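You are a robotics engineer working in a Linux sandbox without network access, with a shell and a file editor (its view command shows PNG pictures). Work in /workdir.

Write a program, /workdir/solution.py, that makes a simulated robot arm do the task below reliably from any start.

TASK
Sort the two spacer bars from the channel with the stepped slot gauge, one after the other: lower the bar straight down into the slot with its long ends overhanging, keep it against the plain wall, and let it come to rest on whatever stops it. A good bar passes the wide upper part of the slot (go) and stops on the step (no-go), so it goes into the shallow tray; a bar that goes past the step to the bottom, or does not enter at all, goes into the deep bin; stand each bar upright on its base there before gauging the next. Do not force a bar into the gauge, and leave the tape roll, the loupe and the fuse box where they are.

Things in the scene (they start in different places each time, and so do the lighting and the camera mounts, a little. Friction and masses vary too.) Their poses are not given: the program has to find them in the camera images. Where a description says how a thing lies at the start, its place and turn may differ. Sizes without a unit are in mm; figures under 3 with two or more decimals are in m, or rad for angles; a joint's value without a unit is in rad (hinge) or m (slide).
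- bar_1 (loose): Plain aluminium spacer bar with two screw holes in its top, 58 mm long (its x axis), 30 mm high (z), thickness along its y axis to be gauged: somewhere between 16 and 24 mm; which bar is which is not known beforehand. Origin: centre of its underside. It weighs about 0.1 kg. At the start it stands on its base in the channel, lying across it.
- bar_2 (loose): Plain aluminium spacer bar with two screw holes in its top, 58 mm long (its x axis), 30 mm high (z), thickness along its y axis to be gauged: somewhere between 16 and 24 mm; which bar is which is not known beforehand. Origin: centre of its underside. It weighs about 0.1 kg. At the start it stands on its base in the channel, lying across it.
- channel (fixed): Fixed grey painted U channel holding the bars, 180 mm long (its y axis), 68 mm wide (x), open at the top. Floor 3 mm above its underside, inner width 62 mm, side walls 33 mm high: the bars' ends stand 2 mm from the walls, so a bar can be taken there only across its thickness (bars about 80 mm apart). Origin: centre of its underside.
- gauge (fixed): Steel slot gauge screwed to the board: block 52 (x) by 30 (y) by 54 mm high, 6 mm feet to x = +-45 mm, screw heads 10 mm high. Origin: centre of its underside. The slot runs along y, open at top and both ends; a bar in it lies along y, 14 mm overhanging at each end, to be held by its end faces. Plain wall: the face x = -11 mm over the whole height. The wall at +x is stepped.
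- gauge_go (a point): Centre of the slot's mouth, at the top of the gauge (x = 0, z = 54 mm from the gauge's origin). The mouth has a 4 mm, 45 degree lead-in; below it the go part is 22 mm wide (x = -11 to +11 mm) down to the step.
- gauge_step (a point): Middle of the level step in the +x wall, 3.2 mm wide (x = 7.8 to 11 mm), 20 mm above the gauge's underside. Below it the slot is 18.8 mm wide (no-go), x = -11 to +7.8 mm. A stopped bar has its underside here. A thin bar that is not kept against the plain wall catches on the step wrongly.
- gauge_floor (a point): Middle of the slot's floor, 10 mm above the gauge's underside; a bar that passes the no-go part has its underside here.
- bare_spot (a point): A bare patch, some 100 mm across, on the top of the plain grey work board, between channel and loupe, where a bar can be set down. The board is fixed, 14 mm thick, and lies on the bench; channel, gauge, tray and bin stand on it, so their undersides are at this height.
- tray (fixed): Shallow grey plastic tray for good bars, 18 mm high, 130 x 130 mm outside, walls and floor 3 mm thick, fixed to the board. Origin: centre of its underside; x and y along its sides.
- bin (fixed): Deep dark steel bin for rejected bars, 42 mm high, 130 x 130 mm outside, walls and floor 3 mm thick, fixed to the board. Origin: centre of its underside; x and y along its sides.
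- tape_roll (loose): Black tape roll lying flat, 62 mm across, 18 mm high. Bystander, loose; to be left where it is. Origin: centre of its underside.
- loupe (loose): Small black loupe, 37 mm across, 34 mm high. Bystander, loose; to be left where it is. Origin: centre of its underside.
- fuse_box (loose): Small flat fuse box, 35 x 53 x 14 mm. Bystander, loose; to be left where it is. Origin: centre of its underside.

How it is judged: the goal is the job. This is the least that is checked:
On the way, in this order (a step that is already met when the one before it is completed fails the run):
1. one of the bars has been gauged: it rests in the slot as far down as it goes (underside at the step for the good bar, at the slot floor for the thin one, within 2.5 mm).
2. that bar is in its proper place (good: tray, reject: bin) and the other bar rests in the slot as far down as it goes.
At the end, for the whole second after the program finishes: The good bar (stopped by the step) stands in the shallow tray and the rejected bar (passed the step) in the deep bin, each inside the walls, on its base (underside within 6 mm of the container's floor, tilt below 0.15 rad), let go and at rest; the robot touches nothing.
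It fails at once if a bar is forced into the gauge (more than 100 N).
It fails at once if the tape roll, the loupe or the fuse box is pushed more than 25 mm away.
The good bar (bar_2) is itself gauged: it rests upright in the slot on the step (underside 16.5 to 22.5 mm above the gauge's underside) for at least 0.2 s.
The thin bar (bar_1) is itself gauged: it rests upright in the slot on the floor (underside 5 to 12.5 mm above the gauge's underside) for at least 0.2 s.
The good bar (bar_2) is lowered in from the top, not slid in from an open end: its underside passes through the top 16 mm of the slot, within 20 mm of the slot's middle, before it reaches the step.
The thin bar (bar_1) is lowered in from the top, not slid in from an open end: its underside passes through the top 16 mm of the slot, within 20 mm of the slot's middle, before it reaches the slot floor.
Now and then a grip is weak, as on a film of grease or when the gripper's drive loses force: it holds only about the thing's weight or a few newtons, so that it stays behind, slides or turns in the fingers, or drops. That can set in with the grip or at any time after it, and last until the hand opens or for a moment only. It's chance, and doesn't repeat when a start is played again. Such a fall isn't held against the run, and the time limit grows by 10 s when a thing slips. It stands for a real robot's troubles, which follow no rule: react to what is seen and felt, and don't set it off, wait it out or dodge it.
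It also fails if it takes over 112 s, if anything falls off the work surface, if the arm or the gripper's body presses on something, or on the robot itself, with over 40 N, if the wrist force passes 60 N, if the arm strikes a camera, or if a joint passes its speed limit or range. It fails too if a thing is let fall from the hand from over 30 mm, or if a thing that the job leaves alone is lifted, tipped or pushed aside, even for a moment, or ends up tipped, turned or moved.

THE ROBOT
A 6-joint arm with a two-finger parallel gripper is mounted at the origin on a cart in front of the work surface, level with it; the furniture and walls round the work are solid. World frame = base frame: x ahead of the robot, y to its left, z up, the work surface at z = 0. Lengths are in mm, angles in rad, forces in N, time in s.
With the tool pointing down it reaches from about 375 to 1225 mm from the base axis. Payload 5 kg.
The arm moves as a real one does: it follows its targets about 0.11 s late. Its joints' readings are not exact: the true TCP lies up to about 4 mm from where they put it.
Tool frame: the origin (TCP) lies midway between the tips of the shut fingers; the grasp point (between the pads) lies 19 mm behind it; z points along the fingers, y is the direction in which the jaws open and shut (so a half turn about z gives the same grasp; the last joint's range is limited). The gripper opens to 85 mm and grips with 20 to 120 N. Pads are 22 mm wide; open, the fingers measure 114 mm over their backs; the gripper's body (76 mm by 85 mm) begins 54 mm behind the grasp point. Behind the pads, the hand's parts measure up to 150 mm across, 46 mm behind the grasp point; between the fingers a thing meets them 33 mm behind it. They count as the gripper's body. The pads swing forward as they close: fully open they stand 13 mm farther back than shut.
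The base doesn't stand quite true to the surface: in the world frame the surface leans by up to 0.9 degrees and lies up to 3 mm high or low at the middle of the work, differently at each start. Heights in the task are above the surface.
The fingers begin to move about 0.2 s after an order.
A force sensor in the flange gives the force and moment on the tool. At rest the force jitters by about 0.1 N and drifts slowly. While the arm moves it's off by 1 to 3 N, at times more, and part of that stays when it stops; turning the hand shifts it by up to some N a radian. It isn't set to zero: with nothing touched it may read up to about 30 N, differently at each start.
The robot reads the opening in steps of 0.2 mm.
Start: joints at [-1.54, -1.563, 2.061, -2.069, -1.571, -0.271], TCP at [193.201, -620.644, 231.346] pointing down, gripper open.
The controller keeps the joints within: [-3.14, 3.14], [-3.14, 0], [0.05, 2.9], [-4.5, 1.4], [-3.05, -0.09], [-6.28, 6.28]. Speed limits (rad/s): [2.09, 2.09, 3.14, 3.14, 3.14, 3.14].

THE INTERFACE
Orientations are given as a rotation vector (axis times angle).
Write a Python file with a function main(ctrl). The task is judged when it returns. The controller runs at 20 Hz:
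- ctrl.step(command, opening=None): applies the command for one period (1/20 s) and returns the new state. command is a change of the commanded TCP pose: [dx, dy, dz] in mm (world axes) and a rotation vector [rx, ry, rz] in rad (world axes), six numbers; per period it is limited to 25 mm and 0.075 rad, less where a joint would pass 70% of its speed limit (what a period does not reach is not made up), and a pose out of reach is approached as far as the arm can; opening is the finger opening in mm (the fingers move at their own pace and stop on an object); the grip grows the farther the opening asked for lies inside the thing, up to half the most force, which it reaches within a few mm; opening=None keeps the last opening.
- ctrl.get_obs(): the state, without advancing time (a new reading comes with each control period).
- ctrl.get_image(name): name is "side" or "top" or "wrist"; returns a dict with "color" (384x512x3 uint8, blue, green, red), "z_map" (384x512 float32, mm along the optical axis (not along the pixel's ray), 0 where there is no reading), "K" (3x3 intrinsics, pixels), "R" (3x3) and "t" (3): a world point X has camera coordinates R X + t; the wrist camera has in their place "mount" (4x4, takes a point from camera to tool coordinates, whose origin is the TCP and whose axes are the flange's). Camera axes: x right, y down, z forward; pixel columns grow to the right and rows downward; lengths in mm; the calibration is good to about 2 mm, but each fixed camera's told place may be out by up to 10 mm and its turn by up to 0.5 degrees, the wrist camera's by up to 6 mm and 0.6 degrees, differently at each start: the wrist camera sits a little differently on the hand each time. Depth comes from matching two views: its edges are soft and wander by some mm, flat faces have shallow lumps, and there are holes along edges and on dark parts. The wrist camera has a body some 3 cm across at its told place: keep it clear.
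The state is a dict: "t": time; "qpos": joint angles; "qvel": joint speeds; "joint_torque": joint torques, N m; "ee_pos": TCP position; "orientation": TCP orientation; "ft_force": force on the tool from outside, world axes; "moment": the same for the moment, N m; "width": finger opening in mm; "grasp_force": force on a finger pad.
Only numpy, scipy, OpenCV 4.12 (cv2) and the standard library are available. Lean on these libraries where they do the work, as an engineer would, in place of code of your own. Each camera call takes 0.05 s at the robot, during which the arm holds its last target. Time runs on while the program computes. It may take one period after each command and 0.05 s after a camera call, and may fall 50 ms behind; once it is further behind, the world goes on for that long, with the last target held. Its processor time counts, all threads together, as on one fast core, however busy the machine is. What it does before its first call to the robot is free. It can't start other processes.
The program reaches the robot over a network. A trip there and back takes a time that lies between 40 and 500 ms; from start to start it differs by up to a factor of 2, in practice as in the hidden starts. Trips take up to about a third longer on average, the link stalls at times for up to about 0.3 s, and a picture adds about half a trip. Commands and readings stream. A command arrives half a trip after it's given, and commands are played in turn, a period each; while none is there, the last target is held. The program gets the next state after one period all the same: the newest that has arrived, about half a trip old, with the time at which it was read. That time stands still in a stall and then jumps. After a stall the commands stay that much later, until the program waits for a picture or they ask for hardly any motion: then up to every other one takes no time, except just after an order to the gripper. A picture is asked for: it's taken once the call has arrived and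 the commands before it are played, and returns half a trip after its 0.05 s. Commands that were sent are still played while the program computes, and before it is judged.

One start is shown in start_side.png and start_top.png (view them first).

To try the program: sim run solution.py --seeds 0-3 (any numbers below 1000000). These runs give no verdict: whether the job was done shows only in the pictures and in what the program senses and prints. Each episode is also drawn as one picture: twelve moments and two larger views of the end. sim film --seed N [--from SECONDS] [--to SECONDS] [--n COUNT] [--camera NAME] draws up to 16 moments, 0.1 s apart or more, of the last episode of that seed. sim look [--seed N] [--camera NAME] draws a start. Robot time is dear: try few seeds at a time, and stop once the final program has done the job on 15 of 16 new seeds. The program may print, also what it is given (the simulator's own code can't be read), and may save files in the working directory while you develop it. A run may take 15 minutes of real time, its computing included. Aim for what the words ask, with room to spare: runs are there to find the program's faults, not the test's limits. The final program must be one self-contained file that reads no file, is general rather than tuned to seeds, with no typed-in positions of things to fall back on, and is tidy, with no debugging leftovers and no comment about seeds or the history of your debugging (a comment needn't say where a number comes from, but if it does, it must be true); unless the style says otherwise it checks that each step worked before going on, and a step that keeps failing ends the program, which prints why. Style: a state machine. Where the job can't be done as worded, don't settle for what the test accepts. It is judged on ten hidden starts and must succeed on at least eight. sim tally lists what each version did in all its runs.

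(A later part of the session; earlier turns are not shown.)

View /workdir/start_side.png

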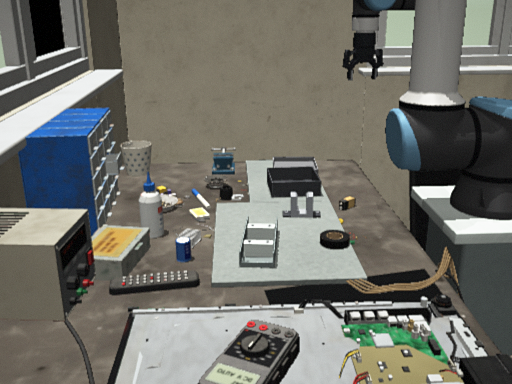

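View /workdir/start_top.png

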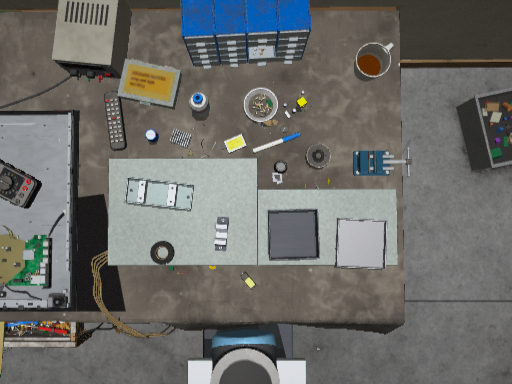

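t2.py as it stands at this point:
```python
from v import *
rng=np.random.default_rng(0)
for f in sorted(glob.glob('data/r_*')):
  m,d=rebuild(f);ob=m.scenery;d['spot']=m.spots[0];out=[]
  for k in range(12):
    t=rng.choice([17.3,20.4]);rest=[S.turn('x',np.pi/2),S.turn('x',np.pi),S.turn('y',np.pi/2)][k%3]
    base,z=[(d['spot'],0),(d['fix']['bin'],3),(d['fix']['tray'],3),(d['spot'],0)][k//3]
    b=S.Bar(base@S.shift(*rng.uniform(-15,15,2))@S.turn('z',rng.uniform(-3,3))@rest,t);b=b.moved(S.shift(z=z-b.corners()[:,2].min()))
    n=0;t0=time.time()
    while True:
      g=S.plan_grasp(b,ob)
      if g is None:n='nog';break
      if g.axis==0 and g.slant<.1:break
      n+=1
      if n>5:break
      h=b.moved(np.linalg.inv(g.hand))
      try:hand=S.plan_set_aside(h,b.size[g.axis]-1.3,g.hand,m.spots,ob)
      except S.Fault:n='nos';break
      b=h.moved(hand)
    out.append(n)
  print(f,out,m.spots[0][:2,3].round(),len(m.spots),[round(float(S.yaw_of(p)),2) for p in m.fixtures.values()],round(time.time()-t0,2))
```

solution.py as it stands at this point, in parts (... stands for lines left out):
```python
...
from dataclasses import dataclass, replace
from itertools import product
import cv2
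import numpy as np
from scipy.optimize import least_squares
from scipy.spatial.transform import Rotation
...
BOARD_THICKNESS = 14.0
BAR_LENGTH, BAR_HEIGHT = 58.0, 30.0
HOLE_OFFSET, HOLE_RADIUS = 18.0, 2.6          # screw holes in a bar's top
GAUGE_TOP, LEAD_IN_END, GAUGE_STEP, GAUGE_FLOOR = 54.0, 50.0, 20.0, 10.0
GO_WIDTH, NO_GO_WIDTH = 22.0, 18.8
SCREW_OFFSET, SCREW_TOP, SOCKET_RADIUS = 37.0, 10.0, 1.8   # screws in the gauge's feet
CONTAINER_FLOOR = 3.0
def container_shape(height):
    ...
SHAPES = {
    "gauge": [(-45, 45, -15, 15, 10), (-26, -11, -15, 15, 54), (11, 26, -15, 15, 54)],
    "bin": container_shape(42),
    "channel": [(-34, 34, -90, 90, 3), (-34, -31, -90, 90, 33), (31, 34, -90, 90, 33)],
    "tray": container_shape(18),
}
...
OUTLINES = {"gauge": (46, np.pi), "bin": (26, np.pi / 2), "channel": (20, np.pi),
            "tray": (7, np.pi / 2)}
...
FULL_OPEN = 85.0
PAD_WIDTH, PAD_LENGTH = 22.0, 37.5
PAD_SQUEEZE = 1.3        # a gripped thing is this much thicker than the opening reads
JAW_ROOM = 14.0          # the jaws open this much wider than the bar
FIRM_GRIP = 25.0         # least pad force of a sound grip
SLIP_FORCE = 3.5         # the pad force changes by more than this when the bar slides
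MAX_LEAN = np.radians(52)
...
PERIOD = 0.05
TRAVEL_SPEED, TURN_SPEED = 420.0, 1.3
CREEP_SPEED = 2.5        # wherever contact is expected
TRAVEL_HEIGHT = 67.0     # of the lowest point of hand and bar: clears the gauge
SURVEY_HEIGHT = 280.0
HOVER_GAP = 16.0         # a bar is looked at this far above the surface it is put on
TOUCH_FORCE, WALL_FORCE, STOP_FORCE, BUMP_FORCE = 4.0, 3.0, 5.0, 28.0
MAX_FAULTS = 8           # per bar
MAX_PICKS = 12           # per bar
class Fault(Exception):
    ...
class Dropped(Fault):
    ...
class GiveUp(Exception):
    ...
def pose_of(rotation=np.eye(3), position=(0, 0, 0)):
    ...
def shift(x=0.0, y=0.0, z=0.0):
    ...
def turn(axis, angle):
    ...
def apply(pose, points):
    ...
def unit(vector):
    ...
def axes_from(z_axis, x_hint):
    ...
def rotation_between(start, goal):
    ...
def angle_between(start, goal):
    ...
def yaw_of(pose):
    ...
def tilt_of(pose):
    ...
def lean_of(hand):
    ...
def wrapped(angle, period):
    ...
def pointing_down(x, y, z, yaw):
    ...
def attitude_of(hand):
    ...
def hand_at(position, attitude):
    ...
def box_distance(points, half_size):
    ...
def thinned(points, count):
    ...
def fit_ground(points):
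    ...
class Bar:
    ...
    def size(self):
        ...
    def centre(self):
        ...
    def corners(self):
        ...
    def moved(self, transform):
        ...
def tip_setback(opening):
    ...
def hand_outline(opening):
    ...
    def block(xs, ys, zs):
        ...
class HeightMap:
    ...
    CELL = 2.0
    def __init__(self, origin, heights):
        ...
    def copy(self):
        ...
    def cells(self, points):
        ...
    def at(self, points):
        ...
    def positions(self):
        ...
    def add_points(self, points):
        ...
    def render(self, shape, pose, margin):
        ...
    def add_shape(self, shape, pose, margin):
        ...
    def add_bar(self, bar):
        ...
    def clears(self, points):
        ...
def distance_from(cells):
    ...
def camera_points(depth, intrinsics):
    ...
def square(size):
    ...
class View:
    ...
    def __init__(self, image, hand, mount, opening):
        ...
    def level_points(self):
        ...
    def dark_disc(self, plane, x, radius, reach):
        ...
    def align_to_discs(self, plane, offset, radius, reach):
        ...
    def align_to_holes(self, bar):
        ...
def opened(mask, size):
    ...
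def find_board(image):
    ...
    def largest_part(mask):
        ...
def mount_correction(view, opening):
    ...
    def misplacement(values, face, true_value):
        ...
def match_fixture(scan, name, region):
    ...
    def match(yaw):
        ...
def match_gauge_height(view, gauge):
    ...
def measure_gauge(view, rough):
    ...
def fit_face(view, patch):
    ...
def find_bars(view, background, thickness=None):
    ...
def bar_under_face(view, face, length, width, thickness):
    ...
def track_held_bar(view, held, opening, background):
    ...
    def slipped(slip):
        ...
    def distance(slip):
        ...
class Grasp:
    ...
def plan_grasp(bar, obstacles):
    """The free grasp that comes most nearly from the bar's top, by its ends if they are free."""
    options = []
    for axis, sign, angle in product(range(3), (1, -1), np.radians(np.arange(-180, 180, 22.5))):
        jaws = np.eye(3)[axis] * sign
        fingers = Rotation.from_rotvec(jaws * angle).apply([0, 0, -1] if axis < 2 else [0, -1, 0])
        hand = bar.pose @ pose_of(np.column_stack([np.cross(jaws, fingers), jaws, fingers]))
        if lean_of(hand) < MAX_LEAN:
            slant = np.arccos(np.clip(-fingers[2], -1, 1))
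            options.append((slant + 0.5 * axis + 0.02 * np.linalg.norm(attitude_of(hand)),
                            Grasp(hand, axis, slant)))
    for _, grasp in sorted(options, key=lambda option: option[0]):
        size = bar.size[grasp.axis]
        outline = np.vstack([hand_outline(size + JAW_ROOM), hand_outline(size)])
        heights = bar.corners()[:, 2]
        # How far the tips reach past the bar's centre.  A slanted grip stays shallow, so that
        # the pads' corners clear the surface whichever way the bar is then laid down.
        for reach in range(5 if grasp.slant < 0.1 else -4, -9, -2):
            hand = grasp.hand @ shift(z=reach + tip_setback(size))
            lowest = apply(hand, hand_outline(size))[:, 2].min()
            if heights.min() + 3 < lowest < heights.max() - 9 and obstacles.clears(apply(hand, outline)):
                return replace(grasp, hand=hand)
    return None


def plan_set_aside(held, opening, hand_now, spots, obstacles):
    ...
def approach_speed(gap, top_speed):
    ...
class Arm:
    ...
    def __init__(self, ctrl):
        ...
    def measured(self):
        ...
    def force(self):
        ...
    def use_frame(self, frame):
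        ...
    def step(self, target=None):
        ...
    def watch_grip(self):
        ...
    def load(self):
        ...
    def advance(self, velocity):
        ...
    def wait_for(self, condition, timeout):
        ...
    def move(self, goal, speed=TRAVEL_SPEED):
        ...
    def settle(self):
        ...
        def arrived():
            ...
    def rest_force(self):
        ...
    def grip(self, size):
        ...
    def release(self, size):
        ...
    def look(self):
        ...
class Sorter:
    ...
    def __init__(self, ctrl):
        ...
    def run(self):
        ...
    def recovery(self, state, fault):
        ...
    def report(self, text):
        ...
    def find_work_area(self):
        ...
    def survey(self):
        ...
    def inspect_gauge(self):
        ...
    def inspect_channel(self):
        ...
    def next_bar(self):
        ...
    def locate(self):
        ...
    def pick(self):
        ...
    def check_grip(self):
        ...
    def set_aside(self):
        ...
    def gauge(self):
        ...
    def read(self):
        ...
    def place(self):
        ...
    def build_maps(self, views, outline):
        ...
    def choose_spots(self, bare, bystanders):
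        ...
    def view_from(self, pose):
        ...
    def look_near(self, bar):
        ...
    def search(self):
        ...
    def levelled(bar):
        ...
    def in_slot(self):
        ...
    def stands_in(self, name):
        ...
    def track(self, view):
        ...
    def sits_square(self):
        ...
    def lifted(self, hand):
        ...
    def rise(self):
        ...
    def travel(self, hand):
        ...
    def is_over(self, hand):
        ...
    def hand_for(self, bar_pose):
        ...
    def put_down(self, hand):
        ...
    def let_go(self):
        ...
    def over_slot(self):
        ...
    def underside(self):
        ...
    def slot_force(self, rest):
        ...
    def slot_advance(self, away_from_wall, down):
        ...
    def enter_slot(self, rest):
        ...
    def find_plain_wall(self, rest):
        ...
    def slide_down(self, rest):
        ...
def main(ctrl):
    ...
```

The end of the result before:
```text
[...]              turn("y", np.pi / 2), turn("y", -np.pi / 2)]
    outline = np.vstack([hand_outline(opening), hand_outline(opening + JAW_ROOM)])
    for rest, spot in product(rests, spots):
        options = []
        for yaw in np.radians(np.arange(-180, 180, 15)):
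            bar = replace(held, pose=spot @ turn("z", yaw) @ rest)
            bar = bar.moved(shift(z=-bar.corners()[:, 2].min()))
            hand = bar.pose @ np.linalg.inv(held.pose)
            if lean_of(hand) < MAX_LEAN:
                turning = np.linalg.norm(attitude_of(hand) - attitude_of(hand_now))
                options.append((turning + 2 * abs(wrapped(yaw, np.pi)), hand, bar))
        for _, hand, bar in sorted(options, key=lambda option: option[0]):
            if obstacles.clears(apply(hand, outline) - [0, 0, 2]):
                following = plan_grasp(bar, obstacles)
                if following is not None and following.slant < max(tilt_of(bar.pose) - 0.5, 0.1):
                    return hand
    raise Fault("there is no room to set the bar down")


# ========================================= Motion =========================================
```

```bash
cd /workdir; python3 - <<'E'
s=open('solution.py').read()
a='''        # How far the tips reach past the bar's centre.  A slanted grip stays shallow, so that
        # the pads' corners clear the surface whichever way the bar is then laid down.
        for reach in range(5 if grasp.slant < 0.1 else -4, -9, -2):
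'''
assert a in s
s=s.replace(a,'''        # How far the tips reach past the bar's centre.  A diagonal grip stays shallow, so that
        # the pads' corners clear the surface whichever way the bar is then laid down.
        diagonal = abs(np.sin(2 * grasp.slant)) > 0.2
        for reach in range(-4 if diagonal else 4, -9, -2):
''')
open('solution.py','w').write(s)
E
sed -i "s/sorted(glob.glob('data\/r_\*'))/sorted(glob.glob('data\/r_*'))[::3]/" t2.py; python3 t2.py && sim run solution.py --seeds 100-107
```

```text
data/r_146044.pkl [1, 2, 1, 2, 3, 1, 1, 2, 1, 1, 2, 1] [610.  78.] 6 [0.26, -0.05, -0.1, -0.05] 0.03
data/r_147943.pkl [2, 2, 1, 2, 3, 1, 1, 2, 1, 1, 2, 1] [606.  84.] 6 [0.26, 0.0, -0.14, 0.05] 0.02
data/r_150039.pkl [1, 2, 1, 2, 2, 1, 1, 2, 1, 1, 2, 1] [622.  91.] 6 [-0.16, -0.12, -0.02, 0.1] 0.03
data/r_157522.pkl [1, 2, 1, 2, 3, 1, 1, 2, 1, 2, 2, 1] [640.  47.] 6 [-0.12, 0.09, 0.12, -0.05] 0.03
data/r_162303.pkl [1, 2, 1, 1, 3, 1, 1, 2, 1, 2, 2, 1] [574.  81.] 6 [-0.05, 0.07, -0.21, -0.05] 0.03
data/r_164192.pkl [2, 2, 1, 2, 3, 1, 1, 2, 1, 2, 2, 1] [587.  30.] 6 [-0.0, -0.1, -0.07, 0.1] 0.03
data/r_164564.pkl [1, 2, 1, 2, 2, 1, 2, 2, 1, 1, 2, 1] [617.  59.] 6 [-0.09, 0.07, -0.1, -0.12] 0.03
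seed 100: ran (83.77 s, 0.27 s of it while the program computed)
  peaks (forces smoothed over 0.04 s; joint_speed as a share of its limit): {'wrist_N': 18.04, 'joint_speed': 0.47}
  printed:
    [ 36.4 s] the bar rests on the floor (underside at 9.8 mm): to the bin
    [ 46.2 s] the bar stands in the bin
    [ 72.4 s] the bar rests on the step (underside at 19.4 mm): to the tray
    [ 82.4 s] the bar stands in the tray
    [ 82.4 s] both bars are sorted
seed 101: ran (86.38 s, 0.28 s of it while the program computed)
  peaks (forces smoothed over 0.04 s; joint_speed as a share of its limit): {'wrist_N': 20.97, 'joint_speed': 0.49}
  printed:
    [ 22.8 s] pick: the bar has left the fingers
    [ 36.6 s] the bar rests on the step (underside at 19.2 mm): to the tray
    [ 46.1 s] the bar stands in the tray
    [ 75.3 s] the bar rests on the floor (underside at 9.6 mm): to the bin
    [ 85.0 s] the bar stands in the bin
    [ 85.0 s] both bars are sorted
seed 102: ran (88.71 s, 0.24 s of it while the program computed)
  peaks (forces smoothed over 0.04 s; joint_speed as a share of its limit): {'wrist_N': 19.66, 'joint_speed': 0.45}
  printed:
    [ 35.7 s] the bar rests on the step (underside at 19.4 mm): to the tray
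    [ 46.3 s] the bar stands in the tray
    [ 77.4 s] the bar rests on the floor (underside at 9.8 mm): to the bin
    [ 87.3 s] the bar stands in the bin
    [ 87.3 s] both bars are sorted
seed 103: ran (86.49 s, 0.26 s of it while the program computed)
  peaks (forces smoothed over 0.04 s; joint_speed as a share of its limit): {'wrist_N': 20.01, 'joint_speed': 0.5}
  printed:
    [ 22.4 s] pick: the bar has left the fingers
    [ 39.3 s] the bar rests on the floor (underside at 9.7 mm): to the bin
    [ 48.4 s] the bar stands in the bin
    [ 75.1 s] the bar rests on the step (underside at 19.3 mm): to the tray
    [ 85.1 s] the bar stands in the tray
    [ 85.1 s] both bars are sorted
seed 104: ran (82.88 s, 0.29 s of it while the program computed)
  peaks (forces smoothed over 0.04 s; joint_speed as a share of its limit): {'wrist_N': 21.43, 'joint_speed': 0.4}
  printed:
    [ 36.3 s] the bar rests on the floor (underside at 9.8 mm): to the bin
    [ 45.8 s] the bar stands in the bin
    [ 72.5 s] the bar rests on the step (underside at 19.4 mm): to the tray
    [ 81.5 s] the bar stands in the tray
    [ 81.5 s] both bars are sorted
seed 105: stopped at 85.21 s: the force at the wrist passed 60 N (85.21 s, 0.32 s of it while the program computed)
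  peaks (forces smoothed over 0.04 s; joint_speed as a share of its limit): {'wrist_N': 67.68, 'joint_speed': 0.49}
  printed:
    [ 35.3 s] the bar rests on the step (underside at 19.5 mm): to the tray
    [ 53.4 s] the surface is not felt where it is seen
    [ 55.1 s] the bar stands in the tray
seed 106: ran (83.95 s, 0.26 s of it while the program computed)
  peaks (forces smoothed over 0.04 s; joint_speed as a share of its limit): {'wrist_N': 22.35, 'joint_speed': 0.4}
  printed:
    [ 37.5 s] the bar rests on the floor (underside at 9.8 mm): to the bin
    [ 46.5 s] the bar stands in the bin
    [ 73.0 s] the bar rests on the step (underside at 19.3 mm): to the tray
    [ 82.6 s] the bar stands in the tray
    [ 82.6 s] both bars are sorted
seed 107: ran (84.27 s, 0.23 s of it while the program computed)
  peaks (forces smoothed over 0.04 s; joint_speed as a share of its limit): {'wrist_N': 21.88, 'joint_speed': 0.51}
  printed:
    [ 34.2 s] the bar rests on the step (underside at 19.4 mm): to the tray
    [ 43.1 s] the bar stands in the tray
    [ 59.4 s] set_aside: the bar slips in the fingers
    [ 73.7 s] the bar rests on the floor (underside at 9.9 mm): to the bin
    [ 82.9 s] the bar stands in the bin
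    [ 82.9 s] both bars are sorted
seed 100 drawn, picture: /workdir/pics/film_30_100.png
seed 101 drawn, picture: /workdir/pics/film_30_101.png
seed 102 drawn, picture: /workdir/pics/film_30_102.png
seed 103 drawn, picture: /workdir/pics/film_30_103.png
seed 104 drawn, picture: /workdir/pics/film_30_104.png
seed 105 drawn, picture: /workdir/pics/film_30_105.png
seed 106 drawn, picture: /workdir/pics/film_30_106.png
seed 107 drawn, picture: /workdir/pics/film_30_107.png
8 run
```

```bash
cd /workdir; sim film --seed 105 --from 35 --to 55 --n 16 --camera wrist;  sim film --seed 105 --from 72 --to 85.2 --n 16 --camera wrist
```

```text
picture: /workdir/pics/part_3_105.png
picture: /workdir/pics/part_4_105.png
```

View /workdir/pics/part_3_105.png

View /workdir/pics/part_4_105.png

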